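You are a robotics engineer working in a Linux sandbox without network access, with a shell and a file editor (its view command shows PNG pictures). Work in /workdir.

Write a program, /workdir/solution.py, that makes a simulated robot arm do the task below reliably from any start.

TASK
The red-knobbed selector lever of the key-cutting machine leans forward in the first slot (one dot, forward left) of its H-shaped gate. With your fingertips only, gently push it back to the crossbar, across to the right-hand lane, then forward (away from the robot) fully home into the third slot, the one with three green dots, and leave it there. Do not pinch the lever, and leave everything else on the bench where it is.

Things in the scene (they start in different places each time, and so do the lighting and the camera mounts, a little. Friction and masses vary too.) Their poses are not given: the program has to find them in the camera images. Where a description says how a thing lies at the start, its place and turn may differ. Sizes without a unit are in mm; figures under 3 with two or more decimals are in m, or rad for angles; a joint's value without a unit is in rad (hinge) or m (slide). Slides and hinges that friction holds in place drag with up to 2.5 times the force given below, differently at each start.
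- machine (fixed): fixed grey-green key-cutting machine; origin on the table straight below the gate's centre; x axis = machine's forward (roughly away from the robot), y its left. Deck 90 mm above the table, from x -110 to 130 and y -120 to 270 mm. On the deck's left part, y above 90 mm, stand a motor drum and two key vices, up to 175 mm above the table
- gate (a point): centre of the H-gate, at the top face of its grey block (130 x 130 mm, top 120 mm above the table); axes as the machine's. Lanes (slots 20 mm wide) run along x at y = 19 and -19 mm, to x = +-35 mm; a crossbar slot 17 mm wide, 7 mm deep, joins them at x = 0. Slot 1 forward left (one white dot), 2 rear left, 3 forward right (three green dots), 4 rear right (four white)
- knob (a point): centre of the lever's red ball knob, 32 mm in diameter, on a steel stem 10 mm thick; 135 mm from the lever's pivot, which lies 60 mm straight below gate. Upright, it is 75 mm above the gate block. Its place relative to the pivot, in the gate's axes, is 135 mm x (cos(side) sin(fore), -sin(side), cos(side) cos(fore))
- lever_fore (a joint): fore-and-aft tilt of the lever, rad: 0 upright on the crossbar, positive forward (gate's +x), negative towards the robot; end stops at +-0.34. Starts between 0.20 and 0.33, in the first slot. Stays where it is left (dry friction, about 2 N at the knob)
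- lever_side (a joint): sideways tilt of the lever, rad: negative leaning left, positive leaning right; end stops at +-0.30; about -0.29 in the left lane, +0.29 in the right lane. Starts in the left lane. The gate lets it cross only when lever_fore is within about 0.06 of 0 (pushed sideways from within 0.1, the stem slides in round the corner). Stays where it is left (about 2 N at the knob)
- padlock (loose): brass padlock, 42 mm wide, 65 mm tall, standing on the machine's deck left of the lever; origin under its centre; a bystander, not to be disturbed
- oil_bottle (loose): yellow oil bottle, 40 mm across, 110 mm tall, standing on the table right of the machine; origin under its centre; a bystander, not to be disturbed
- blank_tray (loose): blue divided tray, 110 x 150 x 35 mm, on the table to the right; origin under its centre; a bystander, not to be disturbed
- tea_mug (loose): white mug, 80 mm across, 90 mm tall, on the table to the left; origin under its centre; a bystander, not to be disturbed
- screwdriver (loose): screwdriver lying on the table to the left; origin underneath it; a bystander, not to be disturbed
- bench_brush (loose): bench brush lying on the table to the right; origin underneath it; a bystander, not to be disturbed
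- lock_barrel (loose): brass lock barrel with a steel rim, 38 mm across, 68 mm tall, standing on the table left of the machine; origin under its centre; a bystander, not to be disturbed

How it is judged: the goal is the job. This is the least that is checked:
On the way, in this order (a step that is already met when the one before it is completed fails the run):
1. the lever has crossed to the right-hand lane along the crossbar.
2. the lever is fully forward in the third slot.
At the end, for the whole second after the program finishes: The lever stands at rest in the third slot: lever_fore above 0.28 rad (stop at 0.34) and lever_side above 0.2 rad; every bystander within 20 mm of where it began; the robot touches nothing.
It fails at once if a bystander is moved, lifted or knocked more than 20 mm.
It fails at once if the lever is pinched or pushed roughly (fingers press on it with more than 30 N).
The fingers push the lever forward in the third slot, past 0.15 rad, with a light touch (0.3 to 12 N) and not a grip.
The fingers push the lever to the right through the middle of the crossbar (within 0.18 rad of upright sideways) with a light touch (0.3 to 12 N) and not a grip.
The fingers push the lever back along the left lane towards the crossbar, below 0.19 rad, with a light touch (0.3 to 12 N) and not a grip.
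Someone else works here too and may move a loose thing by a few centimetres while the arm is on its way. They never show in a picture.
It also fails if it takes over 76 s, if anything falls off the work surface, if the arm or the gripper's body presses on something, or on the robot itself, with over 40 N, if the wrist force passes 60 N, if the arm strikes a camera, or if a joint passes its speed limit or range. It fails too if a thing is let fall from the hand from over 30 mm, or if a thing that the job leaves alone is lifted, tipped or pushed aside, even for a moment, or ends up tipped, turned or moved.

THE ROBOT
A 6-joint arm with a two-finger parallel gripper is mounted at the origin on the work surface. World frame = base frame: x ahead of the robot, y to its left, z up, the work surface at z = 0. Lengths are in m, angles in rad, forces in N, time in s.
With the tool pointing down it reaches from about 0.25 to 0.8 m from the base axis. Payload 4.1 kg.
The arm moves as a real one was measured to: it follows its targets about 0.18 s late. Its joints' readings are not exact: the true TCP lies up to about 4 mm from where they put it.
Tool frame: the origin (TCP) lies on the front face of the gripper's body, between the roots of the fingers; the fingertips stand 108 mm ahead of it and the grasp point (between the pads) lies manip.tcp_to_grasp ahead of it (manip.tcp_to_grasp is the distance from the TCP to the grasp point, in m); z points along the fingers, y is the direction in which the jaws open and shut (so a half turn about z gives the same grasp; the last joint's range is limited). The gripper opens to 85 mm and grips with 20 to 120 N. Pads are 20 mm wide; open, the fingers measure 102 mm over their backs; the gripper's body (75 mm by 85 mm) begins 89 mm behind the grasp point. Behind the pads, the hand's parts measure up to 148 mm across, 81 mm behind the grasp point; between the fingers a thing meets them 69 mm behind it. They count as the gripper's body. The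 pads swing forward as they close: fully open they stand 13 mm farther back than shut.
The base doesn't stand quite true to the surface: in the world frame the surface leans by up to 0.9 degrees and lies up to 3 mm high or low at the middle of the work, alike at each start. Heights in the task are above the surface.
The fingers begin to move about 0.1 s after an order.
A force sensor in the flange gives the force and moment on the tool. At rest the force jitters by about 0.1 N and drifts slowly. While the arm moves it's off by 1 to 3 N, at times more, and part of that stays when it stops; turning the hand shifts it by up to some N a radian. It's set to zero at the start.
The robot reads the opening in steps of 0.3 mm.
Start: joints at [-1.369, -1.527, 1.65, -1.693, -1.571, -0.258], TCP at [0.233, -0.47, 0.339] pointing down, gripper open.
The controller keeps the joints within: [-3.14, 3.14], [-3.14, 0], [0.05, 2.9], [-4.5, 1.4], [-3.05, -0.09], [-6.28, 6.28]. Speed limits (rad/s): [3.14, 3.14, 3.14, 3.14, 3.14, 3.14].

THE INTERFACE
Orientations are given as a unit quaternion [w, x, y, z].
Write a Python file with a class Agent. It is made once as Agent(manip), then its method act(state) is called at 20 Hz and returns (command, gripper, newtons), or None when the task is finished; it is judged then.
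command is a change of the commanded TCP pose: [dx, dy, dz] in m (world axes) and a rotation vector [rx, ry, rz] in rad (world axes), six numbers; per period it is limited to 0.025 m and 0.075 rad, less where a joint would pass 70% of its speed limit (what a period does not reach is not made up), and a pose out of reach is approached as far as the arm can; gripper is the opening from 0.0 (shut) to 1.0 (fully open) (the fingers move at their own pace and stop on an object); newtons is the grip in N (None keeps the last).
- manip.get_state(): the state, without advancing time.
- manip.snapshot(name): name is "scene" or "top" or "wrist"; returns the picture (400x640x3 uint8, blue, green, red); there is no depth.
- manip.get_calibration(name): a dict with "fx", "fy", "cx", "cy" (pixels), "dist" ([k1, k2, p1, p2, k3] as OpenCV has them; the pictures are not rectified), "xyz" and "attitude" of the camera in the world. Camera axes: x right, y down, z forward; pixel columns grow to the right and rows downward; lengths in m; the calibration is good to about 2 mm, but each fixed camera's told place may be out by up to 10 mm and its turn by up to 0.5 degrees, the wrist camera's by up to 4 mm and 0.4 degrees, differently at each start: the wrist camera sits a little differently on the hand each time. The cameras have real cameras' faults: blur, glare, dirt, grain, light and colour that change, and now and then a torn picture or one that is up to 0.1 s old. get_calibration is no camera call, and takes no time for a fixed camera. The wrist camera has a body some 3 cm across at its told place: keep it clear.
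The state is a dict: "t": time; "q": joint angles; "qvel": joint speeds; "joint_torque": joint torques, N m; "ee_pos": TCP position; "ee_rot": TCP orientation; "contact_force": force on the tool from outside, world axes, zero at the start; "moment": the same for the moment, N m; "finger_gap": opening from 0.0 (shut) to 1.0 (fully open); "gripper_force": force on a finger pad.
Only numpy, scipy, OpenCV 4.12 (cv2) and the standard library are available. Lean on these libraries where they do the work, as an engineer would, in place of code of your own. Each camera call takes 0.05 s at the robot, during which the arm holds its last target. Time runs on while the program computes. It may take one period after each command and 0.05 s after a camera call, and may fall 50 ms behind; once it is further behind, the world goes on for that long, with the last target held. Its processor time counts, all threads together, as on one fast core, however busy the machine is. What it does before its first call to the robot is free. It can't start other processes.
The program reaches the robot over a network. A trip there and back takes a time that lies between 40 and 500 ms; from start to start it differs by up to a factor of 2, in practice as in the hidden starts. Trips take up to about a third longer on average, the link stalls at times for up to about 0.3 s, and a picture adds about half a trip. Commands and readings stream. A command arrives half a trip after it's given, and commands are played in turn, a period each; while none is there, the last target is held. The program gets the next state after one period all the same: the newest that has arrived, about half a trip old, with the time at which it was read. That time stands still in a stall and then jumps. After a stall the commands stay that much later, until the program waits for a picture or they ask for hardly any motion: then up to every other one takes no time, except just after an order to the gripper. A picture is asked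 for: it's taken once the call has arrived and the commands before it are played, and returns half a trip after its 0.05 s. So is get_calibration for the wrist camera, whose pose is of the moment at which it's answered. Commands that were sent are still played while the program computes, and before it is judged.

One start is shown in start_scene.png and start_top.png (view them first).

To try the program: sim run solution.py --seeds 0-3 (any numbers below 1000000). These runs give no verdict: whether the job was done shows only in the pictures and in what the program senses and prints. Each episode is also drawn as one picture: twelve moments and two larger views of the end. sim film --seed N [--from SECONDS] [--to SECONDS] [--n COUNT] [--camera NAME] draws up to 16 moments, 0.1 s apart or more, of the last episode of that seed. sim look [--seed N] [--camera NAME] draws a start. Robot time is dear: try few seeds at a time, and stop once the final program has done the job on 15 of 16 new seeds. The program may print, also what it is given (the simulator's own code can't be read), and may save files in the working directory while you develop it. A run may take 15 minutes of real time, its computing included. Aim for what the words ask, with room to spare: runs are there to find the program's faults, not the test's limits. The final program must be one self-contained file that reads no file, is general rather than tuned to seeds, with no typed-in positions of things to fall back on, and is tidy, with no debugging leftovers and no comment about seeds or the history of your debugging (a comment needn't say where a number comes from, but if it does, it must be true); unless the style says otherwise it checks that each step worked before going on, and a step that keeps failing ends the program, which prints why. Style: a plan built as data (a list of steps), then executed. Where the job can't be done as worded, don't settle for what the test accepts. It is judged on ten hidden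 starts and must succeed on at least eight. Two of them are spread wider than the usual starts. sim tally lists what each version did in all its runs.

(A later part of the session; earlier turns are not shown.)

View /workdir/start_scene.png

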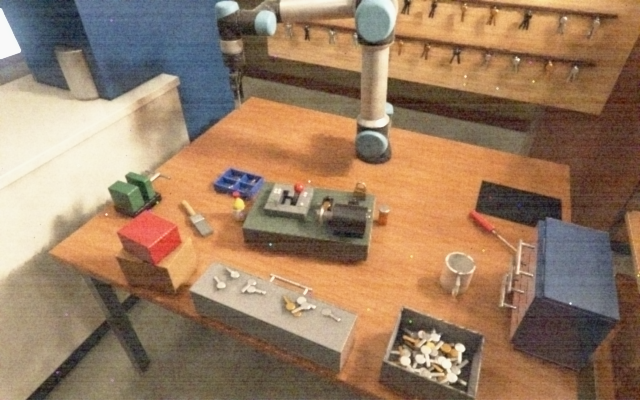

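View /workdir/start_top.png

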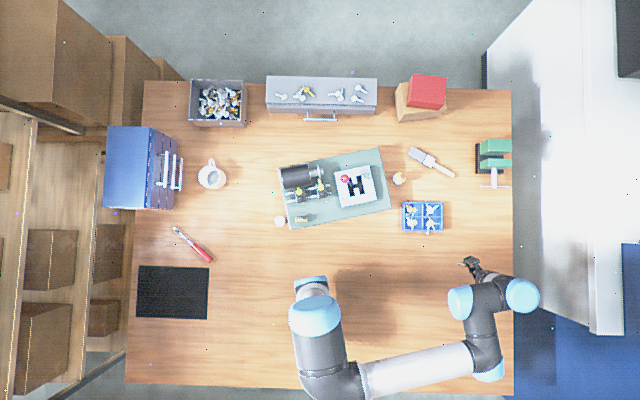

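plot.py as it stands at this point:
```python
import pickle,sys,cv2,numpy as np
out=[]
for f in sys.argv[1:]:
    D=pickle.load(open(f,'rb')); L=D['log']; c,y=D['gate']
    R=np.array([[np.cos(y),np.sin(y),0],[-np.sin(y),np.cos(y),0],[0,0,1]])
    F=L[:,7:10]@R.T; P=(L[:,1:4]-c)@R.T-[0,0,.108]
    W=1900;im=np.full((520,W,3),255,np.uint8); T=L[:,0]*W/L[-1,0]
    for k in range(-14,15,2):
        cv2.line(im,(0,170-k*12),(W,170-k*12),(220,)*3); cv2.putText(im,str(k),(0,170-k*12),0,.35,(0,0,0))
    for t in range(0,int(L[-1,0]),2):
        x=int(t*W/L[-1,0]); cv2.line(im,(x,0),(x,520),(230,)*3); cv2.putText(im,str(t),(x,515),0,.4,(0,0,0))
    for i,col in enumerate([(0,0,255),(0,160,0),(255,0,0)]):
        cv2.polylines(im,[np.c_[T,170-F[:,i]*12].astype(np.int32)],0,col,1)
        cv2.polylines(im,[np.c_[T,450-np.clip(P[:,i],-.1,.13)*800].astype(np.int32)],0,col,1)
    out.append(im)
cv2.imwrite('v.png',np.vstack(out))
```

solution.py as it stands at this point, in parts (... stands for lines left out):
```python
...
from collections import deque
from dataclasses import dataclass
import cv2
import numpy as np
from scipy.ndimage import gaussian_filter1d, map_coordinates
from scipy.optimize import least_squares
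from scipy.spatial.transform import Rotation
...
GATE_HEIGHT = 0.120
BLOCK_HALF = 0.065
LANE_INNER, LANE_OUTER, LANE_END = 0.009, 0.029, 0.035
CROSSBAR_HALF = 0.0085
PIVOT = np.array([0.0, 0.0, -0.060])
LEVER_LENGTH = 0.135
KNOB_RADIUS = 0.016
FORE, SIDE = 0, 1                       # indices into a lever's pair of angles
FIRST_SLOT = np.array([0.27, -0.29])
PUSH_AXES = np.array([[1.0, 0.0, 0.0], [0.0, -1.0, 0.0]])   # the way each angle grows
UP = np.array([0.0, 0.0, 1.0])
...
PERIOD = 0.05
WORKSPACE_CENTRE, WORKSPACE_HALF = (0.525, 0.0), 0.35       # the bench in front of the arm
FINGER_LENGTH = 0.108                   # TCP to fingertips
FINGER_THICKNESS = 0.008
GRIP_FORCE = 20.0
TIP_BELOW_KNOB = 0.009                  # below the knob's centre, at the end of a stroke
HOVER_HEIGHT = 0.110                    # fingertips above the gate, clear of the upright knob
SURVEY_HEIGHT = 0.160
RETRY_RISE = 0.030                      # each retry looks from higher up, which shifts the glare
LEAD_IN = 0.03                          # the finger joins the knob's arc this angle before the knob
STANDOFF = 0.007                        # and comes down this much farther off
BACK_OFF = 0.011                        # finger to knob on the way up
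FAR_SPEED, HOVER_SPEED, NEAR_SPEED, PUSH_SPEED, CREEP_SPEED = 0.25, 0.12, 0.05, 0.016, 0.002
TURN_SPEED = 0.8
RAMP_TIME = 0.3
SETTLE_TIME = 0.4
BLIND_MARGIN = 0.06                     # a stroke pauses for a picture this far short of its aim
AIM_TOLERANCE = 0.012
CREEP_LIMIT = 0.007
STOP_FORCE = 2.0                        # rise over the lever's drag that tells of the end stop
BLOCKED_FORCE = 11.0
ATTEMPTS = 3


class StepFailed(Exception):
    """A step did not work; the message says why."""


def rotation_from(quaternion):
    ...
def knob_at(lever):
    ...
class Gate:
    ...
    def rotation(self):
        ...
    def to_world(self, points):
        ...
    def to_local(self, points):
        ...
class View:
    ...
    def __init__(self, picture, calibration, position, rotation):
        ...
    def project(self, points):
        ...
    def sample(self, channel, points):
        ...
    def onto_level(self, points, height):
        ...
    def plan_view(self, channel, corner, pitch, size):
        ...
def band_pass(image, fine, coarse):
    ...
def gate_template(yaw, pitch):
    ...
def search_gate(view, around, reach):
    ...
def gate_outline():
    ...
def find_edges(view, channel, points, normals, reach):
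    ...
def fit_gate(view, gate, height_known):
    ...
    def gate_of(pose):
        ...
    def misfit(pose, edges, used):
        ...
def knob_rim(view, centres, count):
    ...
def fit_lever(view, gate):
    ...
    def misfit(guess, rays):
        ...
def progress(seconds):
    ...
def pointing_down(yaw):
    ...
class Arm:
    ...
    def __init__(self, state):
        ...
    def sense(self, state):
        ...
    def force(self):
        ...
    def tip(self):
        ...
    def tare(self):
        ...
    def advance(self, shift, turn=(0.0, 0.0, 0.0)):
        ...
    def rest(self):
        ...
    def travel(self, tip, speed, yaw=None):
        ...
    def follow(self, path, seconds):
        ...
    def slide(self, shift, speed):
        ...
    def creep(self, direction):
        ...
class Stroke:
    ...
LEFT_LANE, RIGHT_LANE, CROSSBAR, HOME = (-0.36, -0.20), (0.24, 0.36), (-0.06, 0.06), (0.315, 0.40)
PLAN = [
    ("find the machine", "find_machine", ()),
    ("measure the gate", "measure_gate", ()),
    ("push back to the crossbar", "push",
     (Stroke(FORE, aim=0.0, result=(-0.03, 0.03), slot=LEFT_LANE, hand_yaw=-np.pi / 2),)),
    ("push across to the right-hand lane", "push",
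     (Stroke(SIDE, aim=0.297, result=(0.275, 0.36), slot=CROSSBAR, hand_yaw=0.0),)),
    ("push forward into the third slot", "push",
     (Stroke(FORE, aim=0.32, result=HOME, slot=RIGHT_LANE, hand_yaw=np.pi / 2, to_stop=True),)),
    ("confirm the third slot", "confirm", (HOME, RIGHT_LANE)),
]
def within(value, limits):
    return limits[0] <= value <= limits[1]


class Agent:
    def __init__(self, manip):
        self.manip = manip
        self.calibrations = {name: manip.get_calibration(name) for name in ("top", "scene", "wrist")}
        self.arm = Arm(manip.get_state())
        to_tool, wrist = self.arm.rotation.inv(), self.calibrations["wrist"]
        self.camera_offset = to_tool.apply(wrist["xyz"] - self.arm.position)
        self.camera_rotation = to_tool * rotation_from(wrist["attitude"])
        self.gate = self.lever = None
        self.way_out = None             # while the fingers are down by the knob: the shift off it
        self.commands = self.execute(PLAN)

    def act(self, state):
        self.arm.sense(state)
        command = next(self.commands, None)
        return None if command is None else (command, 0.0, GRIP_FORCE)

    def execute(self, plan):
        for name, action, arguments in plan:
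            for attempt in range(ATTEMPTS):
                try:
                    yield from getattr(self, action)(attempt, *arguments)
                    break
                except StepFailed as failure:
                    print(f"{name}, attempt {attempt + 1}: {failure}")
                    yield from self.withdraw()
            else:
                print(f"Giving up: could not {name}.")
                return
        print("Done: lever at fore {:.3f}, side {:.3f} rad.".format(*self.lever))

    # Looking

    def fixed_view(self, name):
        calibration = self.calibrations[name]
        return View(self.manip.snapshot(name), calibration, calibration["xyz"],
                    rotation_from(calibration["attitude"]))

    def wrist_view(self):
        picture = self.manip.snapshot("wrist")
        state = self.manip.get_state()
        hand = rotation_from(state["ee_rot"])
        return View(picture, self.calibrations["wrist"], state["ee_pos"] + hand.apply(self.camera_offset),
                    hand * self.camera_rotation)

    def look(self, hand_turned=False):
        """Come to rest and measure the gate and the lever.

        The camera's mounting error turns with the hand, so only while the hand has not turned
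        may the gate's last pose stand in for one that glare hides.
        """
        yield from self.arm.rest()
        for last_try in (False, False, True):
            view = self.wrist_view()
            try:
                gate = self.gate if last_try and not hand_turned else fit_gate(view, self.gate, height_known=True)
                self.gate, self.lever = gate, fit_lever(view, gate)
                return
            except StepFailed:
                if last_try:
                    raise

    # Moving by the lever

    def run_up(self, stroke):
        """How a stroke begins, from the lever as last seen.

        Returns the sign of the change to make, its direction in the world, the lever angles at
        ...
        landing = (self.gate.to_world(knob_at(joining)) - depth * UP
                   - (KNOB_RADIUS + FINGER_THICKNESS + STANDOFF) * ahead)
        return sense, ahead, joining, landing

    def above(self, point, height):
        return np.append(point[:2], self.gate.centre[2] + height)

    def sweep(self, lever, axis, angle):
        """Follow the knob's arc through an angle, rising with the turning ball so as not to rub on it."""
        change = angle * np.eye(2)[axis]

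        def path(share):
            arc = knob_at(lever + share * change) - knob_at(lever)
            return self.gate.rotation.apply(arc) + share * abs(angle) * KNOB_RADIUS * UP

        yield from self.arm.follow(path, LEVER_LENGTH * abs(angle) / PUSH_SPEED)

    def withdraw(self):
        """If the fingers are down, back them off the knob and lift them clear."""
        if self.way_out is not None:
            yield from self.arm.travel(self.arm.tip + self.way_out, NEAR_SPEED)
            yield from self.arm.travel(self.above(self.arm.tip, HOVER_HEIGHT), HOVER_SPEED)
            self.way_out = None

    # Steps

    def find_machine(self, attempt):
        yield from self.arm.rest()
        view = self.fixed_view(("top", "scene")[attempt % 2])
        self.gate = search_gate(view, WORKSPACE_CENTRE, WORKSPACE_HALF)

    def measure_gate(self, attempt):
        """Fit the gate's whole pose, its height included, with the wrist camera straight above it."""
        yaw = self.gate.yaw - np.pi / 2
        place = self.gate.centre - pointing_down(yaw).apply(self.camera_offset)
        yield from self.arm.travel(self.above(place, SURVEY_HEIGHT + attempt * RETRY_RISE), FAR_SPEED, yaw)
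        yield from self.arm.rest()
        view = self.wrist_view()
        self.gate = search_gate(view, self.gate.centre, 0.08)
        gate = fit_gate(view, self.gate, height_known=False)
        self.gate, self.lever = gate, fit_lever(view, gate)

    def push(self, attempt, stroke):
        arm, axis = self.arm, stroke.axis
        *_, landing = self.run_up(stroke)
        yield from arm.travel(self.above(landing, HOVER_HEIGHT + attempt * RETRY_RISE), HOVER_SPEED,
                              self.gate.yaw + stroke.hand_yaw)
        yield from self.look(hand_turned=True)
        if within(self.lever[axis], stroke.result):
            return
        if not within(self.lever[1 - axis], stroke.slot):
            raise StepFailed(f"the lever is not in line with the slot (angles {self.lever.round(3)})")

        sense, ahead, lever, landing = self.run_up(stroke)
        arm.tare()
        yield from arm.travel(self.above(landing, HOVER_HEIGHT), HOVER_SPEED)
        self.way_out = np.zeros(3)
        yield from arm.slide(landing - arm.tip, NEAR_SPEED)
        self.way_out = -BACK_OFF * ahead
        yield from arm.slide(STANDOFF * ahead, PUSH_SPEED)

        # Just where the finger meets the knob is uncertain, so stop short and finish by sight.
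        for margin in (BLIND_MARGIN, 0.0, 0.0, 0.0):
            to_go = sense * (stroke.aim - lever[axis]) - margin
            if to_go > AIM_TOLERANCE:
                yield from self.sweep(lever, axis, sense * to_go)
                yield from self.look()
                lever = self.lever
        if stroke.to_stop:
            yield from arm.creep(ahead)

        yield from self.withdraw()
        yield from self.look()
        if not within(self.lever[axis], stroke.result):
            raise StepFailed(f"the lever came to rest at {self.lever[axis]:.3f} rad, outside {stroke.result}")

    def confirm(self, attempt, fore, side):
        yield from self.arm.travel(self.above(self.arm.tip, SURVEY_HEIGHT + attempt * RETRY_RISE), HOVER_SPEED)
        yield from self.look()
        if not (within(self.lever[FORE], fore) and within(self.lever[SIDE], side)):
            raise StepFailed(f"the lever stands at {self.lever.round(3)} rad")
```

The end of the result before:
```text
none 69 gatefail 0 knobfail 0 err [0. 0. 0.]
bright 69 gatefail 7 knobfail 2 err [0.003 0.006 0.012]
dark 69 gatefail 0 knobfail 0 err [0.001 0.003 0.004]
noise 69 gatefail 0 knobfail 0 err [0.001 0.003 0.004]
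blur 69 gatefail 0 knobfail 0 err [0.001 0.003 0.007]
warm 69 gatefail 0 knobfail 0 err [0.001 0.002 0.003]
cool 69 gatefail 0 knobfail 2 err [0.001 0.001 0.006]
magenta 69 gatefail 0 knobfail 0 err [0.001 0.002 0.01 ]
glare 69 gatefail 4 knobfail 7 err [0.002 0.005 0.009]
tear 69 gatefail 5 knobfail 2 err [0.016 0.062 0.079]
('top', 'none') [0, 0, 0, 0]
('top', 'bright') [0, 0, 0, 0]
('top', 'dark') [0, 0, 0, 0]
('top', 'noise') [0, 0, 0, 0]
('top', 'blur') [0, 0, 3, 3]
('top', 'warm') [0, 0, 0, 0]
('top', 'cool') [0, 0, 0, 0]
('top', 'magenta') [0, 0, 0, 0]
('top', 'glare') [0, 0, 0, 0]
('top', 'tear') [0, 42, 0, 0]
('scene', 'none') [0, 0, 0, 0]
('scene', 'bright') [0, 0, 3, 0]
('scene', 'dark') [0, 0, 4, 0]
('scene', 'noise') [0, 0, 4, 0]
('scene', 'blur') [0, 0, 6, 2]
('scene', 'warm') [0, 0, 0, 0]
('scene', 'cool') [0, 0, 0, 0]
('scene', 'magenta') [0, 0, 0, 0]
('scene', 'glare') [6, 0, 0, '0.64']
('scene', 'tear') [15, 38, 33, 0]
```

```bash
cd /workdir; python3 - <<'E'
s=open('solution.py').read()
a=s.index('    def look('); b=s.index('    # Moving by the lever')
s=s[:a]+'''    def look(self, find_gate, expected=None):
        """Come to rest and measure the gate and the lever.

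        A picture may be torn, so a reading counts only once it agrees with another picture's or,
        if lever angles are expected, with those and the gate's last pose.
        """
        yield from self.arm.rest()
        readings = [] if expected is None else [(self.gate, expected)]
        reason = "the pictures disagree"
        for _ in range(PICTURES_PER_LOOK):
            view = self.wrist_view()
            try:
                gate = find_gate(view)
                lever = fit_lever(view, gate)
            except StepFailed as failure:
                reason = str(failure)
                continue
            if any(np.linalg.norm(gate.centre - other_gate.centre) < SAME_PLACE
                   and np.abs(lever - other_lever).max() < SAME_ANGLE for other_gate, other_lever in readings):
                self.gate, self.lever = gate, lever
                return
            readings.append((gate, lever))
        raise StepFailed(reason)

    def survey_gate(self, view):
        """The gate's whole pose, its height included, from no more than a rough place."""
        return fit_gate(view, search_gate(view, self.gate.centre, 0.08), height_known=False)

    def refit_gate(self, view):
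        """The gate after a turn of the hand, which turns the camera's mounting error with it."""
        return fit_gate(view, self.gate, height_known=True)

    def track_gate(self, view):
        """The gate while the hand has not turned: its last pose will do if glare hides it."""
        try:
            return self.refit_gate(view)
        except StepFailed:
            return self.gate

'''+s[b:]
a=s.index('        """Fit the gate\'s whole pose'); b=s.index('    def push(')
s=s[:a]+'''        """Look at the gate with the wrist camera straight above it."""
        yaw = self.gate.yaw - np.pi / 2
        place = self.gate.centre - pointing_down(yaw).apply(self.camera_offset)
        yield from self.arm.travel(self.above(place, SURVEY_HEIGHT + attempt * RETRY_RISE), FAR_SPEED, yaw)
        yield from self.look(self.survey_gate)

'''+s[b:]
s=s.replace("self.look(hand_turned=True)","self.look(self.refit_gate)")
s=s.replace('''                yield from self.sweep(lever, axis, sense * to_go)
                yield from self.look()
''','''                change = sense * to_go * np.eye(2)[axis]
                yield from self.sweep(lever, change)
                yield from self.look(self.track_gate, expected=lever + change)
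''')
s=s.replace("self.look()","self.look(self.track_gate, expected=self.lever)")
a=s.index('    def sweep('); b=s.index('    def withdraw')
s=s[:a]+'''    def sweep(self, lever, change):
        """Follow the knob's arc through a change of angles, rising with the turning ball so as not to rub."""
        angle = np.linalg.norm(change)

        def path(share):
            arc = knob_at(lever + share * change) - knob_at(lever)
            return self.gate.rotation.apply(arc) + share * angle * KNOB_RADIUS * UP

        yield from self.arm.follow(path, LEVER_LENGTH * angle / PUSH_SPEED)

'''+s[b:]
s=s.replace('''ATTEMPTS = 3
''','''SAME_PLACE, SAME_ANGLE = 0.002, 0.012   # two readings this close agree
PICTURES_PER_LOOK = 4
ATTEMPTS = 3
''')
s=s.replace('''    def push(self, attempt, stroke):
''','''    def push(self, attempt, stroke):
        """Come down behind the knob, make the stroke, lift off, and check where the lever stands."""
''').replace('''    def find_machine(self, attempt):
''','''    def find_machine(self, attempt):
        """Find the gate roughly with a fixed camera; a retry uses the other one."""
''').replace('''    def confirm(self, attempt, fore, side):
''','''    def confirm(self, attempt, fore, side):
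        """Rise well clear and check both of the lever's angles."""
''')
open('solution.py','w').write(s)
E
cat solution.py devtail.py > dev.py; sim run dev.py --seeds 0; sim run solution.py --seeds 100-103
```

```text
seed 0: ran (50.4 s, 0.19 s of it while the program computed)
  peaks (forces smoothed over 0.04 s; joint_speed as a share of its limit): {'wrist_N': 7.58, 'joint_speed': 0.28}
  printed:
       t 4.2 gate [ 0.5141 -0.0358  0.1175] -0.355 lever [ 0.214 -0.285] tip-knob [-5.1 29.7 95.9]
       t 4.2 gate [ 0.5141 -0.0358  0.1175] -0.355 lever [ 0.214 -0.285] tip-knob [-5.1 29.6 95.9]
       t 6.4 gate [ 0.5137 -0.0361  0.1175] -0.354 lever [ 0.211 -0.285] tip-knob [35.5  0.3 43.3]
       t 6.4 gate [ 0.5137 -0.036   0.1175] -0.354 lever [ 0.21  -0.285] tip-knob [35.5  0.3 43.3]
       t 11.8 gate [ 0.5136 -0.0356  0.1175] -0.354 lever [ 0.055 -0.285] tip-knob [ 24.9  -0.3 -10. ]
       t 13.3 gate [ 0.5135 -0.0357  0.1175] -0.354 lever [ 0.001 -0.286] tip-knob [24.9 -0.4 -9.1]
       t 15.4 gate [ 0.5138 -0.0358  0.1175] -0.354 lever [ 0.001 -0.284] tip-knob [35.5 -0.1 40.4]
       t 18.7 gate [ 0.5135 -0.04    0.1175] -0.357 lever [-0.    -0.281] tip-knob [-1.1 39.3 40.3]
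       t 18.7 gate [ 0.5134 -0.04    0.1175] -0.357 lever [-0.    -0.281] tip-knob [-1.1 39.4 40.3]
       t 27.4 gate [ 0.513  -0.04    0.1175] -0.354 lever [0.001 0.247] tip-knob [ 0.2 25.4 -9.7]
       t 28.8 gate [ 0.5129 -0.04    0.1175] -0.353 lever [0.001 0.297] tip-knob [ 0.3 25.3 -8.9]
       t 31.1 gate [ 0.5131 -0.0397  0.1175] -0.353 lever [0.001 0.3  ] tip-knob [ 0.3 36.4 41. ]
       t 34.5 gate [ 0.517  -0.0403  0.1175] -0.355 lever [0.01  0.297] tip-knob [-39.8  -1.2  40.9]
       t 34.5 gate [ 0.517  -0.0403  0.1175] -0.356 lever [0.01  0.298] tip-knob [-39.8  -1.2  40.9]
       t 40.7 gate [ 0.5174 -0.0403  0.1175] -0.355 lever [0.263 0.298] tip-knob [-24.7  -0.   -9.8]
       t 42.2 gate [ 0.5173 -0.0404  0.1175] -0.354 lever [0.32  0.297] tip-knob [-24.8  -0.   -8.9]
       t 46.7 gate [ 0.5169 -0.0405  0.1175] -0.354 lever [0.344 0.298] tip-knob [-33.9   0.2  48.5]
       t 46.7 gate [ 0.5169 -0.0405  0.1175] -0.355 lever [0.344 0.297] tip-knob [-33.9   0.1  48.5]
       t 48.6 gate [ 0.5166 -0.0405  0.1175] -0.355 lever [0.343 0.297] tip-knob [-33.5   0.3  98.5]
    Done: lever at fore 0.343, side 0.297 rad.
    data/r_1799214730_5166.pkl
seed 0 drawn, picture: /workdir/pics/film_11_0.png
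1 run
seed 100: ran (48.78 s, 0.13 s of it while the program computed)
  peaks (forces smoothed over 0.04 s; joint_speed as a share of its limit): {'wrist_N': 8.23, 'joint_speed': 0.26}
  printed:
    Done: lever at fore 0.338, side 0.301 rad.
seed 101: ran (47.68 s, 0.13 s of it while the program computed)
  peaks (forces smoothed over 0.04 s; joint_speed as a share of its limit): {'wrist_N': 6.9, 'joint_speed': 0.27}
  printed:
    Done: lever at fore 0.336, side 0.296 rad.
seed 102: ran (49.72 s, 0.18 s of it while the program computed)
  peaks (forces smoothed over 0.04 s; joint_speed as a share of its limit): {'wrist_N': 8.73, 'joint_speed': 0.27}
  printed:
    Done: lever at fore 0.336, side 0.302 rad.
seed 103: ran (50.01 s, 0.19 s of it while the program computed)
  peaks (forces smoothed over 0.04 s; joint_speed as a share of its limit): {'wrist_N': 8.67, 'joint_speed': 0.26}
  printed:
    Done: lever at fore 0.334, side 0.301 rad.
seed 100 drawn, picture: /workdir/pics/film_15_100.png
seed 101 drawn, picture: /workdir/pics/film_15_101.png
seed 102 drawn, picture: /workdir/pics/film_15_102.png
seed 103 drawn, picture: /workdir/pics/film_15_103.png
4 run
```

View /workdir/pics/film_15_102.png

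```bash
cd /workdir; python3 plot.py data/r_1799214730*; sim film --seed 102 --from 19 --to 32 --n 12 --camera wrist; cat solution.py
```

View /workdir/v.png

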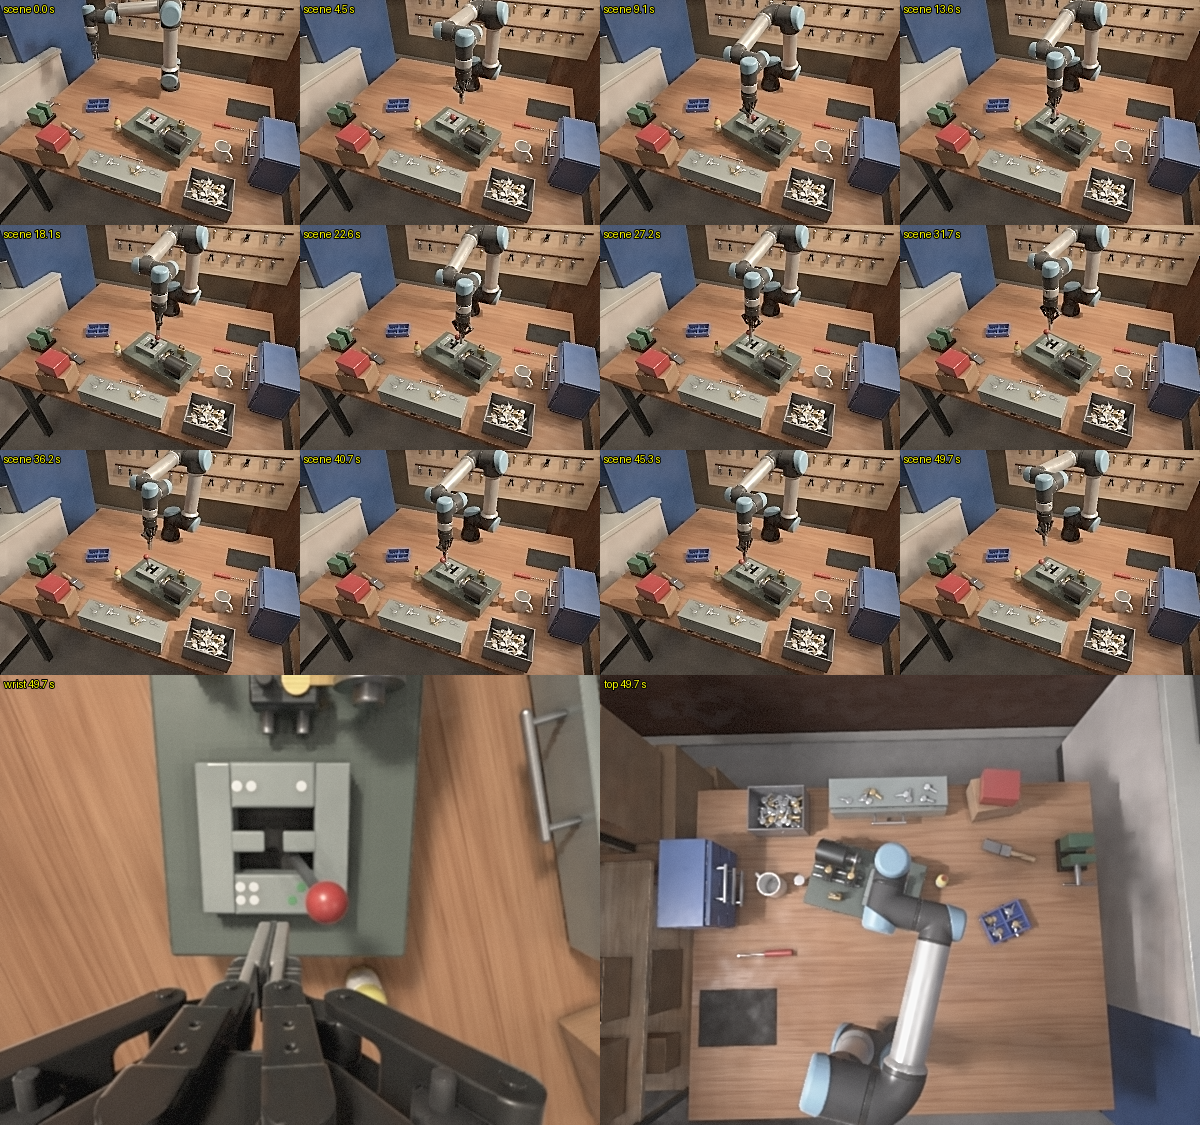

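```text
picture: /workdir/pics/part_0_102.png
"""Shift the key-cutting machine's selector lever from slot 1 to slot 3 of its H-gate.

A fixed camera finds the gate roughly. The wrist camera then measures the gate and the knob in
the same picture, so the lever's angles hardly depend on the camera's or the arm's calibration.
Each stroke is made with the flat back of one finger of the shut hand.
"""
from collections import deque
from dataclasses import dataclass

import cv2
import numpy as np
from scipy.ndimage import gaussian_filter1d, map_coordinates
from scipy.optimize import least_squares
from scipy.spatial.transform import Rotation

cv2.setNumThreads(1)

# The machine, in m and rad, in the gate's axes.
GATE_HEIGHT = 0.120
BLOCK_HALF = 0.065
LANE_INNER, LANE_OUTER, LANE_END = 0.009, 0.029, 0.035
CROSSBAR_HALF = 0.0085
PIVOT = np.array([0.0, 0.0, -0.060])
LEVER_LENGTH = 0.135
KNOB_RADIUS = 0.016
FORE, SIDE = 0, 1                       # indices into a lever's pair of angles
FIRST_SLOT = np.array([0.27, -0.29])
PUSH_AXES = np.array([[1.0, 0.0, 0.0], [0.0, -1.0, 0.0]])   # the way each angle grows
UP = np.array([0.0, 0.0, 1.0])

# The hand and its motion, in m, rad, s and N.
PERIOD = 0.05
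WORKSPACE_CENTRE, WORKSPACE_HALF = (0.525, 0.0), 0.35       # the bench in front of the arm
FINGER_LENGTH = 0.108                   # TCP to fingertips
FINGER_THICKNESS = 0.008
GRIP_FORCE = 20.0
TIP_BELOW_KNOB = 0.009                  # below the knob's centre, at the end of a stroke
HOVER_HEIGHT = 0.110                    # fingertips above the gate, clear of the upright knob
SURVEY_HEIGHT = 0.160
RETRY_RISE = 0.030                      # each retry looks from higher up, which shifts the glare
LEAD_IN = 0.03                          # the finger joins the knob's arc this angle before the knob
STANDOFF = 0.007                        # and comes down this much farther off
BACK_OFF = 0.011                        # finger to knob on the way up
FAR_SPEED, HOVER_SPEED, NEAR_SPEED, PUSH_SPEED, CREEP_SPEED = 0.25, 0.12, 0.05, 0.016, 0.002
TURN_SPEED = 0.8
RAMP_TIME = 0.3
SETTLE_TIME = 0.4
BLIND_MARGIN = 0.06                     # a stroke pauses for a picture this far short of its aim
AIM_TOLERANCE = 0.012
CREEP_LIMIT = 0.007
STOP_FORCE = 2.0                        # rise over the lever's drag that tells of the end stop
BLOCKED_FORCE = 11.0
SAME_PLACE, SAME_ANGLE = 0.002, 0.012   # two readings this close agree
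PICTURES_PER_LOOK = 4
ATTEMPTS = 3


class StepFailed(Exception):
    """A step did not work; the message says why."""


def rotation_from(quaternion):
    return Rotation.from_quat(np.roll(quaternion, -1))


def knob_at(lever):
    """Centre of the knob in the gate's axes for the angles (fore, side)."""
    fore, side = lever
    return PIVOT + LEVER_LENGTH * np.stack(
        [np.cos(side) * np.sin(fore), -np.sin(side), np.cos(side) * np.cos(fore)], axis=-1)


@dataclass(frozen=True)
class Gate:
    """Pose of the gate in the world."""
    centre: np.ndarray
    yaw: float

    @property
    def rotation(self):
        return Rotation.from_rotvec(self.yaw * UP)

    def to_world(self, points):
        return self.rotation.apply(points) + self.centre

    def to_local(self, points):
        return self.rotation.inv().apply(points - self.centre)


# ---------------------------------------------------------------- vision

class View:
    """An undistorted picture, as brightness and redness, with its camera's pose."""

    def __init__(self, picture, calibration, position, rotation):
        self.matrix = np.array([[calibration["fx"], 0.0, calibration["cx"]],
                                [0.0, calibration["fy"], calibration["cy"]],
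                                [0.0, 0.0, 1.0]])
        self.position, self.rotation = position, rotation
        picture = cv2.undistort(cv2.medianBlur(picture, 3), self.matrix, calibration["dist"])
        blue, green, red = cv2.split(picture.astype(np.float32))
        self.grey = (blue + green + red) / 3
        # Orange wood, brass and blue glare all score near zero.
        self.redness = np.clip(np.minimum(red - green, red - 2 * green + blue), 0, None)

    def project(self, points):
        pixels = (points - self.position) @ self.rotation.as_matrix() @ self.matrix.T
        return pixels[..., :2] / pixels[..., 2:]

    def sample(self, channel, points):
        """Values of a channel where world points appear; NaN outside the picture."""
        column, row = np.moveaxis(self.project(points), -1, 0)
        return map_coordinates(channel, [row, column], order=1, cval=np.nan)

    def onto_level(self, points, height):
        """Slide world points along their lines of sight to the given height."""
        rays = points - self.position
        return self.position + rays * (height - self.position[2]) / rays[..., 2:]

    def plan_view(self, channel, corner, pitch, size):
        """A channel resampled on a level square: rows run along x, columns along y."""
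        to_world = np.column_stack([[0, pitch, 0], [pitch, 0, 0], corner - self.position])
        homography = self.matrix @ self.rotation.as_matrix().T @ to_world
        return cv2.warpPerspective(channel, homography, (size, size), borderMode=cv2.BORDER_REPLICATE,
                                   flags=cv2.INTER_LINEAR | cv2.WARP_INVERSE_MAP)


def band_pass(image, fine, coarse):
    return cv2.GaussianBlur(image, (0, 0), fine) - cv2.GaussianBlur(image, (0, 0), coarse)


def gate_template(yaw, pitch):
    """The gate from above, as in a plan view: a light block with a dark H on a darker deck."""
    half = round(1.25 * BLOCK_HALF / pitch)
    x, y = np.mgrid[-half:half + 1, -half:half + 1] * pitch
    x, y = np.abs(x * np.cos(yaw) + y * np.sin(yaw)), np.abs(y * np.cos(yaw) - x * np.sin(yaw))
    template = np.where(np.maximum(x, y) < BLOCK_HALF, 1.0, 0.5).astype(np.float32)
    template[(x < LANE_END) & (y < LANE_OUTER) & ((y > LANE_INNER) | (x < CROSSBAR_HALF))] = 0.0
    return template


def search_gate(view, around, reach):
    """Rough pose of the gate within `reach` of a place: the best match with a red knob in slot 1."""
    pitch = 0.003
    half = round((reach + 1.25 * BLOCK_HALF) / pitch)
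    corner = np.array([around[0] - half * pitch, around[1] - half * pitch, GATE_HEIGHT])
    grey = band_pass(view.plan_view(view.grey, corner, pitch, 2 * half + 1), 0.7, 8)
    red = band_pass(view.plan_view(view.redness, corner, pitch, 2 * half + 1), 2.5, 8)
    red = cv2.dilate(np.clip(red / 15, 0, 1), np.ones((9, 9), np.uint8))

    best_score, best = -np.inf, None
    for yaw in np.radians(np.arange(-64, 65, 4)):
        template = band_pass(gate_template(yaw, pitch), 0.7, 8)
        match = cv2.matchTemplate(grey, template, cv2.TM_CCOEFF_NORMED)
        _, score, _, (column, row) = cv2.minMaxLoc(match)
        cell = np.array([row, column]) + len(template) // 2
        gate = Gate(corner + np.append(cell * pitch, 0.0), yaw)
        knob = view.onto_level(gate.to_world(knob_at(FIRST_SLOT)), GATE_HEIGHT)
        score += 0.2 * map_coordinates(red, (knob - corner)[:2, None] / pitch, order=0)[0]
        if score > best_score:
            best_score, best = score, gate
    if best_score < 0.65:
        raise StepFailed(f"nothing looks like the gate (best match {best_score:.2f})")
    return best


def gate_outline():
    """Points on the edges of the block's top face, and their normals, pointing onto the face."""
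    quarter = [((BLOCK_HALF, 0), (BLOCK_HALF, BLOCK_HALF), (-1, 0)),
               ((0, BLOCK_HALF), (BLOCK_HALF, BLOCK_HALF), (0, -1)),
               ((0, LANE_OUTER), (LANE_END, LANE_OUTER), (0, 1)),
               ((LANE_END, LANE_INNER), (LANE_END, LANE_OUTER), (1, 0)),
               ((CROSSBAR_HALF, LANE_INNER), (LANE_END, LANE_INNER), (0, -1)),
               ((CROSSBAR_HALF, 0), (CROSSBAR_HALF, LANE_INNER), (1, 0))]
    points, normals = [], []
    for start, end, normal in quarter:
        count = round(np.linalg.norm(np.subtract(end, start)) / 0.003)
        for point in np.linspace(start, end, count + 1)[1:-1]:
            for mirror in ((1, 1), (1, -1), (-1, 1), (-1, -1)):
                points.append(np.append(point * mirror, 0.0))
                normals.append(np.append(np.multiply(normal, mirror), 0.0))
    return np.array(points), np.array(normals)


def find_edges(view, channel, points, normals, reach):
    """Where the channel rises most steeply along each normal, and which of those rises are clear."""
    offsets = np.arange(-reach, reach, 0.0001)
    lines = points[:, None] + offsets[:, None] * normals[:, None]
    slopes = np.nan_to_num(gaussian_filter1d(view.sample(channel, lines), 5, order=1, mode="nearest"))
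    steepest, strength = slopes.argmax(axis=1), slopes.max(axis=1)
    clear = strength > 0.15 * np.percentile(strength, 75)
    return lines[np.arange(len(lines)), steepest], clear


def fit_gate(view, gate, height_known):
    """Refine the gate's pose on the edges of its block and slots."""
    points, normals = gate_outline()
    # Where the camera sees an outer wall of the block, that wall's foot could pass for the edge.
    outer = np.isclose(np.abs(points).max(axis=1), BLOCK_HALF)
    wall_shows = ((gate.to_local(view.position) - points) * normals).sum(axis=1) < 0
    points, normals = points[~(outer & wall_shows)], normals[~(outer & wall_shows)]
    grey = cv2.GaussianBlur(view.grey, (0, 0), 0.7)
    height = gate.centre[2]

    def gate_of(pose):
        return Gate(np.append(pose[:2], height if height_known else pose[4]), pose[2])

    def misfit(pose, edges, used):
        trial = gate_of(pose)
        local = trial.to_local(view.onto_level(edges[used], trial.centre[2]))
        return ((local - points[used]) * normals[used]).sum(axis=1) - pose[3]

    # x, y, yaw, the shift that blur and bevels give every edge, and the height if it is sought.
    pose = np.array([*gate.centre[:2], gate.yaw, 0.0] + ([] if height_known else [height]))
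    for reach, scale in ((0.012, 0.002), (0.004, 0.0007), (0.003, 0.0004)):
        edges, clear = find_edges(view, grey, gate.to_world(points), gate.rotation.apply(normals), reach)
        if clear.mean() < 0.4:
            raise StepFailed("the gate's edges are not visible")
        pose = least_squares(misfit, pose, args=(edges, clear), loss="cauchy", f_scale=scale,
                             x_scale="jac", ftol=1e-4, gtol=None, max_nfev=15).x
        gate = gate_of(pose)
    agreeing = np.sum(np.abs(misfit(pose, edges, clear)) < 0.0008) / len(points)
    if agreeing < (0.4 if height_known else 0.6) or abs(gate.centre[2] - GATE_HEIGHT) > 0.02:
        raise StepFailed(f"the gate's outline fits badly ({agreeing:.0%} of its edges)")
    return gate


def knob_rim(view, centres, count):
    """Unit vectors from each knob centre to points round its outline as the camera sees it."""
    sight = centres - view.position
    first = np.cross(sight, [1.0, 0.0, 0.0])
    second = np.cross(sight, first)
    first, second = (v / np.linalg.norm(v, axis=-1, keepdims=True) for v in (first, second))
    angles = np.linspace(0, 2 * np.pi, count, endpoint=False)[:, None]
    return np.cos(angles) * first[..., None, :] + np.sin(angles) * second[..., None, :]


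def fit_lever(view, gate):
    """The lever's angles (fore, side), from the outline of its red knob."""
    redness = cv2.GaussianBlur(view.redness, (0, 0), 0.7)
    grid = np.mgrid[-0.40:0.41:0.02, -0.36:0.37:0.02].reshape(2, -1)
    centres = gate.to_world(knob_at(grid))
    rims = KNOB_RADIUS * knob_rim(view, centres, 16)
    inside, outside = (np.nan_to_num(view.sample(redness, centres[:, None] + k * rims)) for k in (0.8, 1.2))
    contrast = (inside - outside).mean(axis=1)
    if contrast.max() < 5:
        raise StepFailed("the red knob is not visible")

    def misfit(guess, rays):
        sight = gate.to_world(knob_at(guess[:2])) - view.position
        return np.linalg.norm(np.cross(rays, sight), axis=1) - guess[2]

    guess = np.append(grid[:, contrast.argmax()], KNOB_RADIUS)
    for reach in (0.005, 0.003):
        centre = gate.to_world(knob_at(guess[:2]))
        rim = knob_rim(view, centre, 72)
        edges, clear = find_edges(view, redness, centre + KNOB_RADIUS * rim, -rim, reach)
        rays = edges[clear] - view.position
        rays /= np.linalg.norm(rays, axis=1, keepdims=True)
        guess = least_squares(misfit, guess, args=(rays,), loss="cauchy", f_scale=0.0004,
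                              x_scale=[7, 7, 1], ftol=1e-4, gtol=None, max_nfev=15).x
    agreeing = np.sum(np.abs(misfit(guess, rays)) < 0.0007) / len(rim)
    if agreeing < 0.55 or abs(guess[2] - KNOB_RADIUS) > 0.002:
        raise StepFailed(f"the knob's outline fits badly ({agreeing:.0%} of its rim)")
    return guess[:2]


# ---------------------------------------------------------------- motion

def progress(seconds):
    """Shares from 0 to 1, one per period: a steady pace for `seconds`, eased at both ends."""
    pace = np.convolve(np.ones(int(seconds / PERIOD) + 1), np.hanning(round(RAMP_TIME / PERIOD) + 2)[1:-1])
    return np.cumsum(pace) / pace.sum()


def pointing_down(yaw):
    return Rotation.from_euler("xz", [np.pi, yaw])


class Arm:
    """Moves of the downward-pointing hand, as generators of one command per period."""

    def __init__(self, state):
        self.state = state
        self.position = state["ee_pos"].copy()          # as commanded
        self.rotation = rotation_from(state["ee_rot"])
        self.forces = deque([state["contact_force"]], maxlen=4)
        self.free_force = np.zeros(3)                   # the sensor's reading out of contact

    def sense(self, state):
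        self.state = state
        self.forces.append(state["contact_force"])

    @property
    def force(self):
        return np.mean(self.forces, axis=0) - self.free_force

    @property
    def tip(self):
        return self.position - FINGER_LENGTH * UP

    def tare(self):
        self.free_force = np.mean(self.forces, axis=0)

    def advance(self, shift, turn=(0.0, 0.0, 0.0)):
        self.position = self.position + shift
        self.rotation = Rotation.from_rotvec(turn) * self.rotation
        return np.concatenate([shift, turn])

    def rest(self):
        """Wait until the arm has caught up with its commands and stands still."""
        for waited in np.arange(0.0, 2.5, PERIOD):
            lag = np.linalg.norm(self.state["ee_pos"] - self.position)
            if waited >= SETTLE_TIME and lag < 0.002 and np.abs(self.state["qvel"]).max() < 0.01:
                return
            yield np.zeros(6)
        raise StepFailed(f"the arm does not settle ({lag * 1000:.0f} mm from its target)")

    def travel(self, tip, speed, yaw=None):
        """Straight move of the fingertips through free space, turning the hand if given a yaw."""
        shift = tip - self.tip
        turn = np.zeros(3) if yaw is None else (pointing_down(yaw) * self.rotation.inv()).as_rotvec()
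        seconds = max(np.linalg.norm(shift) / speed, np.linalg.norm(turn) / TURN_SPEED)
        for share in np.diff(progress(seconds), prepend=0.0):
            yield self.advance(share * shift, share * turn)

    def follow(self, path, seconds):
        """Shift the fingertips by path(0..1), giving up if something resists."""
        start = self.tip
        for share in progress(seconds):
            resistance = np.linalg.norm(self.force)
            if resistance > BLOCKED_FORCE:
                raise StepFailed(f"the fingers met {resistance:.0f} N of resistance")
            yield self.advance(start + path(share) - self.tip)

    def slide(self, shift, speed):
        yield from self.follow(lambda share: share * shift, np.linalg.norm(shift) / speed)

    def creep(self, direction):
        """Keep pushing, slowly, until the resistance rises."""
        drag = -self.force @ direction
        for _ in range(round(CREEP_LIMIT / CREEP_SPEED / PERIOD)):
            if -self.force @ direction > drag + STOP_FORCE:
                return
            yield self.advance(direction * CREEP_SPEED * PERIOD)


# ---------------------------------------------------------------- the plan

@dataclass(frozen=True)
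class Stroke:
    """One push of the lever along a slot of the gate."""
    axis: int                   # the angle it changes
    aim: float                  # where the camera guides that angle to
    result: tuple               # range in which that angle must end
    slot: tuple                 # range in which the other angle must lie beforehand
    hand_yaw: float             # to the gate: a finger's back faces the knob, the camera the gate
    to_stop: bool = False       # from the aim, feel on to the end stop


LEFT_LANE, RIGHT_LANE, CROSSBAR, HOME = (-0.36, -0.20), (0.24, 0.36), (-0.06, 0.06), (0.315, 0.40)

PLAN = [
    ("find the machine", "find_machine", ()),
    ("measure the gate", "measure_gate", ()),
    ("push back to the crossbar", "push",
     (Stroke(FORE, aim=0.0, result=(-0.03, 0.03), slot=LEFT_LANE, hand_yaw=-np.pi / 2),)),
    ("push across to the right-hand lane", "push",
     (Stroke(SIDE, aim=0.297, result=(0.275, 0.36), slot=CROSSBAR, hand_yaw=0.0),)),
    ("push forward into the third slot", "push",
     (Stroke(FORE, aim=0.32, result=HOME, slot=RIGHT_LANE, hand_yaw=np.pi / 2, to_stop=True),)),
    ("confirm the third slot", "confirm", (HOME, RIGHT_LANE)),
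]


def within(value, limits):
    return limits[0] <= value <= limits[1]


class Agent:
    def __init__(self, manip):
        self.manip = manip
        self.calibrations = {name: manip.get_calibration(name) for name in ("top", "scene", "wrist")}
        self.arm = Arm(manip.get_state())
        to_tool, wrist = self.arm.rotation.inv(), self.calibrations["wrist"]
        self.camera_offset = to_tool.apply(wrist["xyz"] - self.arm.position)
        self.camera_rotation = to_tool * rotation_from(wrist["attitude"])
        self.gate = self.lever = None
        self.way_out = None             # while the fingers are down by the knob: the shift off it
        self.commands = self.execute(PLAN)

    def act(self, state):
        self.arm.sense(state)
        command = next(self.commands, None)
        return None if command is None else (command, 0.0, GRIP_FORCE)

    def execute(self, plan):
        for name, action, arguments in plan:
            for attempt in range(ATTEMPTS):
                try:
                    yield from getattr(self, action)(attempt, *arguments)
                    break
                except StepFailed as failure:
                    print(f"{name}, attempt {attempt + 1}: {failure}")
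                    yield from self.withdraw()
            else:
                print(f"Giving up: could not {name}.")
                return
        print("Done: lever at fore {:.3f}, side {:.3f} rad.".format(*self.lever))

    # Looking

    def fixed_view(self, name):
        calibration = self.calibrations[name]
        return View(self.manip.snapshot(name), calibration, calibration["xyz"],
                    rotation_from(calibration["attitude"]))

    def wrist_view(self):
        picture = self.manip.snapshot("wrist")
        state = self.manip.get_state()
        hand = rotation_from(state["ee_rot"])
        return View(picture, self.calibrations["wrist"], state["ee_pos"] + hand.apply(self.camera_offset),
                    hand * self.camera_rotation)

    def look(self, find_gate, expected=None):
        """Come to rest and measure the gate and the lever.

        A picture may be torn, so a reading counts only once it agrees with another picture's or,
        if lever angles are expected, with those and the gate's last pose.
        """
        yield from self.arm.rest()
        readings = [] if expected is None else [(self.gate, expected)]
        reason = "the pictures disagree"
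        for _ in range(PICTURES_PER_LOOK):
            view = self.wrist_view()
            try:
                gate = find_gate(view)
                lever = fit_lever(view, gate)
            except StepFailed as failure:
                reason = str(failure)
                continue
            if any(np.linalg.norm(gate.centre - other_gate.centre) < SAME_PLACE
                   and np.abs(lever - other_lever).max() < SAME_ANGLE for other_gate, other_lever in readings):
                self.gate, self.lever = gate, lever
                return
            readings.append((gate, lever))
        raise StepFailed(reason)

    def survey_gate(self, view):
        """The gate's whole pose, its height included, from no more than a rough place."""
        return fit_gate(view, search_gate(view, self.gate.centre, 0.08), height_known=False)

    def refit_gate(self, view):
        """The gate after a turn of the hand, which turns the camera's mounting error with it."""
        return fit_gate(view, self.gate, height_known=True)

    def track_gate(self, view):
        """The gate while the hand has not turned: its last pose will do if glare hides it."""
        try:
            return self.refit_gate(view)
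        except StepFailed:
            return self.gate

    # Moving by the lever

    def run_up(self, stroke):
        """How a stroke begins, from the lever as last seen.

        Returns the sign of the change to make, its direction in the world, the lever angles at
        which the finger joins the knob's arc, and where the fingertips come down.
        """
        sense = 1.0 if stroke.aim >= self.lever[stroke.axis] else -1.0
        ahead = self.gate.rotation.apply(sense * PUSH_AXES[stroke.axis])
        joining = self.lever - sense * LEAD_IN * np.eye(2)[stroke.axis]
        depth = TIP_BELOW_KNOB + KNOB_RADIUS * abs(stroke.aim - joining[stroke.axis])
        landing = (self.gate.to_world(knob_at(joining)) - depth * UP
                   - (KNOB_RADIUS + FINGER_THICKNESS + STANDOFF) * ahead)
        return sense, ahead, joining, landing

    def above(self, point, height):
        return np.append(point[:2], self.gate.centre[2] + height)

    def sweep(self, lever, change):
        """Follow the knob's arc through a change of angles, rising with the turning ball so as not to rub."""
        angle = np.linalg.norm(change)

        def path(share):
            arc = knob_at(lever + share * change) - knob_at(lever)
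            return self.gate.rotation.apply(arc) + share * angle * KNOB_RADIUS * UP

        yield from self.arm.follow(path, LEVER_LENGTH * angle / PUSH_SPEED)

    def withdraw(self):
        """If the fingers are down, back them off the knob and lift them clear."""
        if self.way_out is not None:
            yield from self.arm.travel(self.arm.tip + self.way_out, NEAR_SPEED)
            yield from self.arm.travel(self.above(self.arm.tip, HOVER_HEIGHT), HOVER_SPEED)
            self.way_out = None

    # Steps

    def find_machine(self, attempt):
        """Find the gate roughly with a fixed camera; a retry uses the other one."""
        yield from self.arm.rest()
        view = self.fixed_view(("top", "scene")[attempt % 2])
        self.gate = search_gate(view, WORKSPACE_CENTRE, WORKSPACE_HALF)

    def measure_gate(self, attempt):
        """Look at the gate with the wrist camera straight above it."""
        yaw = self.gate.yaw - np.pi / 2
        place = self.gate.centre - pointing_down(yaw).apply(self.camera_offset)
        yield from self.arm.travel(self.above(place, SURVEY_HEIGHT + attempt * RETRY_RISE), FAR_SPEED, yaw)
        yield from self.look(self.survey_gate)

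    def push(self, attempt, stroke):
        """Come down behind the knob, make the stroke, lift off, and check where the lever stands."""
        arm, axis = self.arm, stroke.axis
        *_, landing = self.run_up(stroke)
        yield from arm.travel(self.above(landing, HOVER_HEIGHT + attempt * RETRY_RISE), HOVER_SPEED,
                              self.gate.yaw + stroke.hand_yaw)
        yield from self.look(self.refit_gate)
        if within(self.lever[axis], stroke.result):
            return
        if not within(self.lever[1 - axis], stroke.slot):
            raise StepFailed(f"the lever is not in line with the slot (angles {self.lever.round(3)})")

        sense, ahead, lever, landing = self.run_up(stroke)
        arm.tare()
        yield from arm.travel(self.above(landing, HOVER_HEIGHT), HOVER_SPEED)
        self.way_out = np.zeros(3)
        yield from arm.slide(landing - arm.tip, NEAR_SPEED)
        self.way_out = -BACK_OFF * ahead
        yield from arm.slide(STANDOFF * ahead, PUSH_SPEED)

        # Just where the finger meets the knob is uncertain, so stop short and finish by sight.
        for margin in (BLIND_MARGIN, 0.0, 0.0, 0.0):
            to_go = sense * (stroke.aim - lever[axis]) - margin
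            if to_go > AIM_TOLERANCE:
                change = sense * to_go * np.eye(2)[axis]
                yield from self.sweep(lever, change)
                yield from self.look(self.track_gate, expected=lever + change)
                lever = self.lever
        if stroke.to_stop:
            yield from arm.creep(ahead)

        yield from self.withdraw()
        yield from self.look(self.track_gate, expected=self.lever)
        if not within(self.lever[axis], stroke.result):
            raise StepFailed(f"the lever came to rest at {self.lever[axis]:.3f} rad, outside {stroke.result}")

    def confirm(self, attempt, fore, side):
        """Rise well clear and check both of the lever's angles."""
        yield from self.arm.travel(self.above(self.arm.tip, SURVEY_HEIGHT + attempt * RETRY_RISE), HOVER_SPEED)
        yield from self.look(self.track_gate, expected=self.lever)
        if not (within(self.lever[FORE], fore) and within(self.lever[SIDE], side)):
            raise StepFailed(f"the lever stands at {self.lever.round(3)} rad")
```

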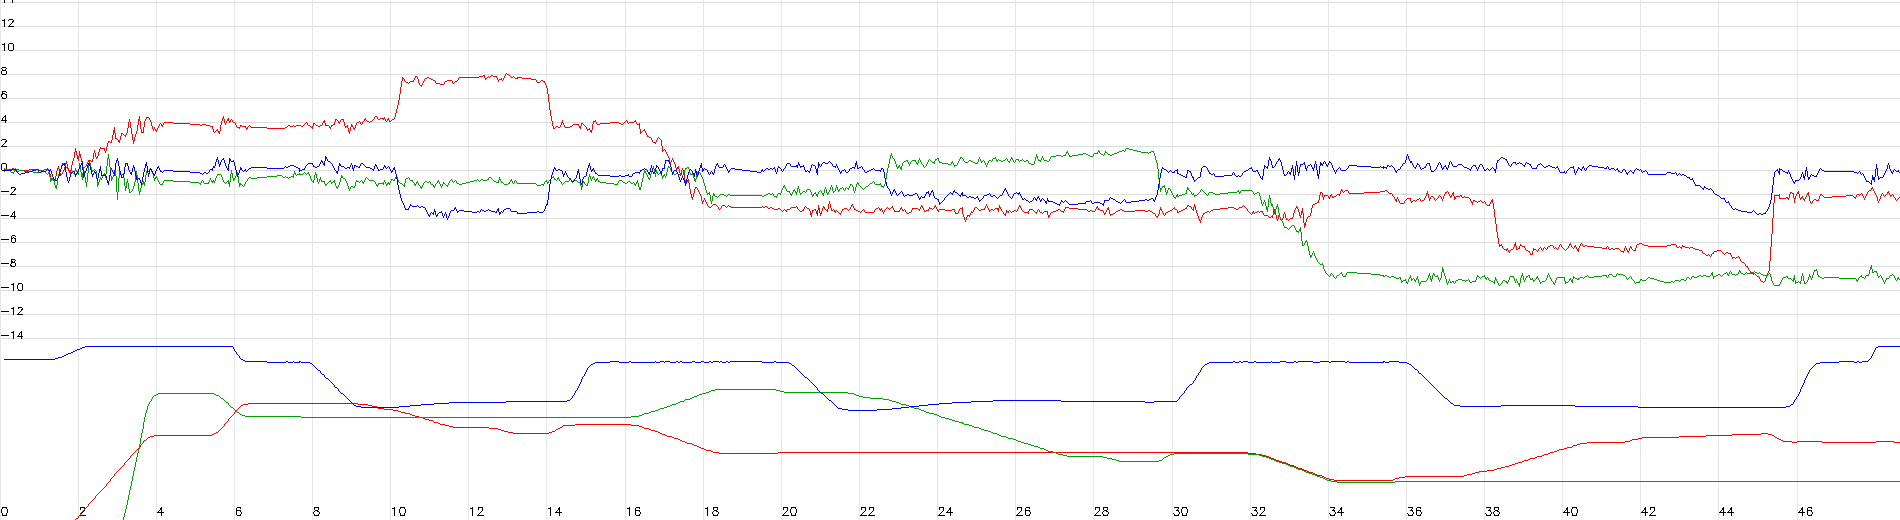

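View /workdir/pics/part_0_102.png

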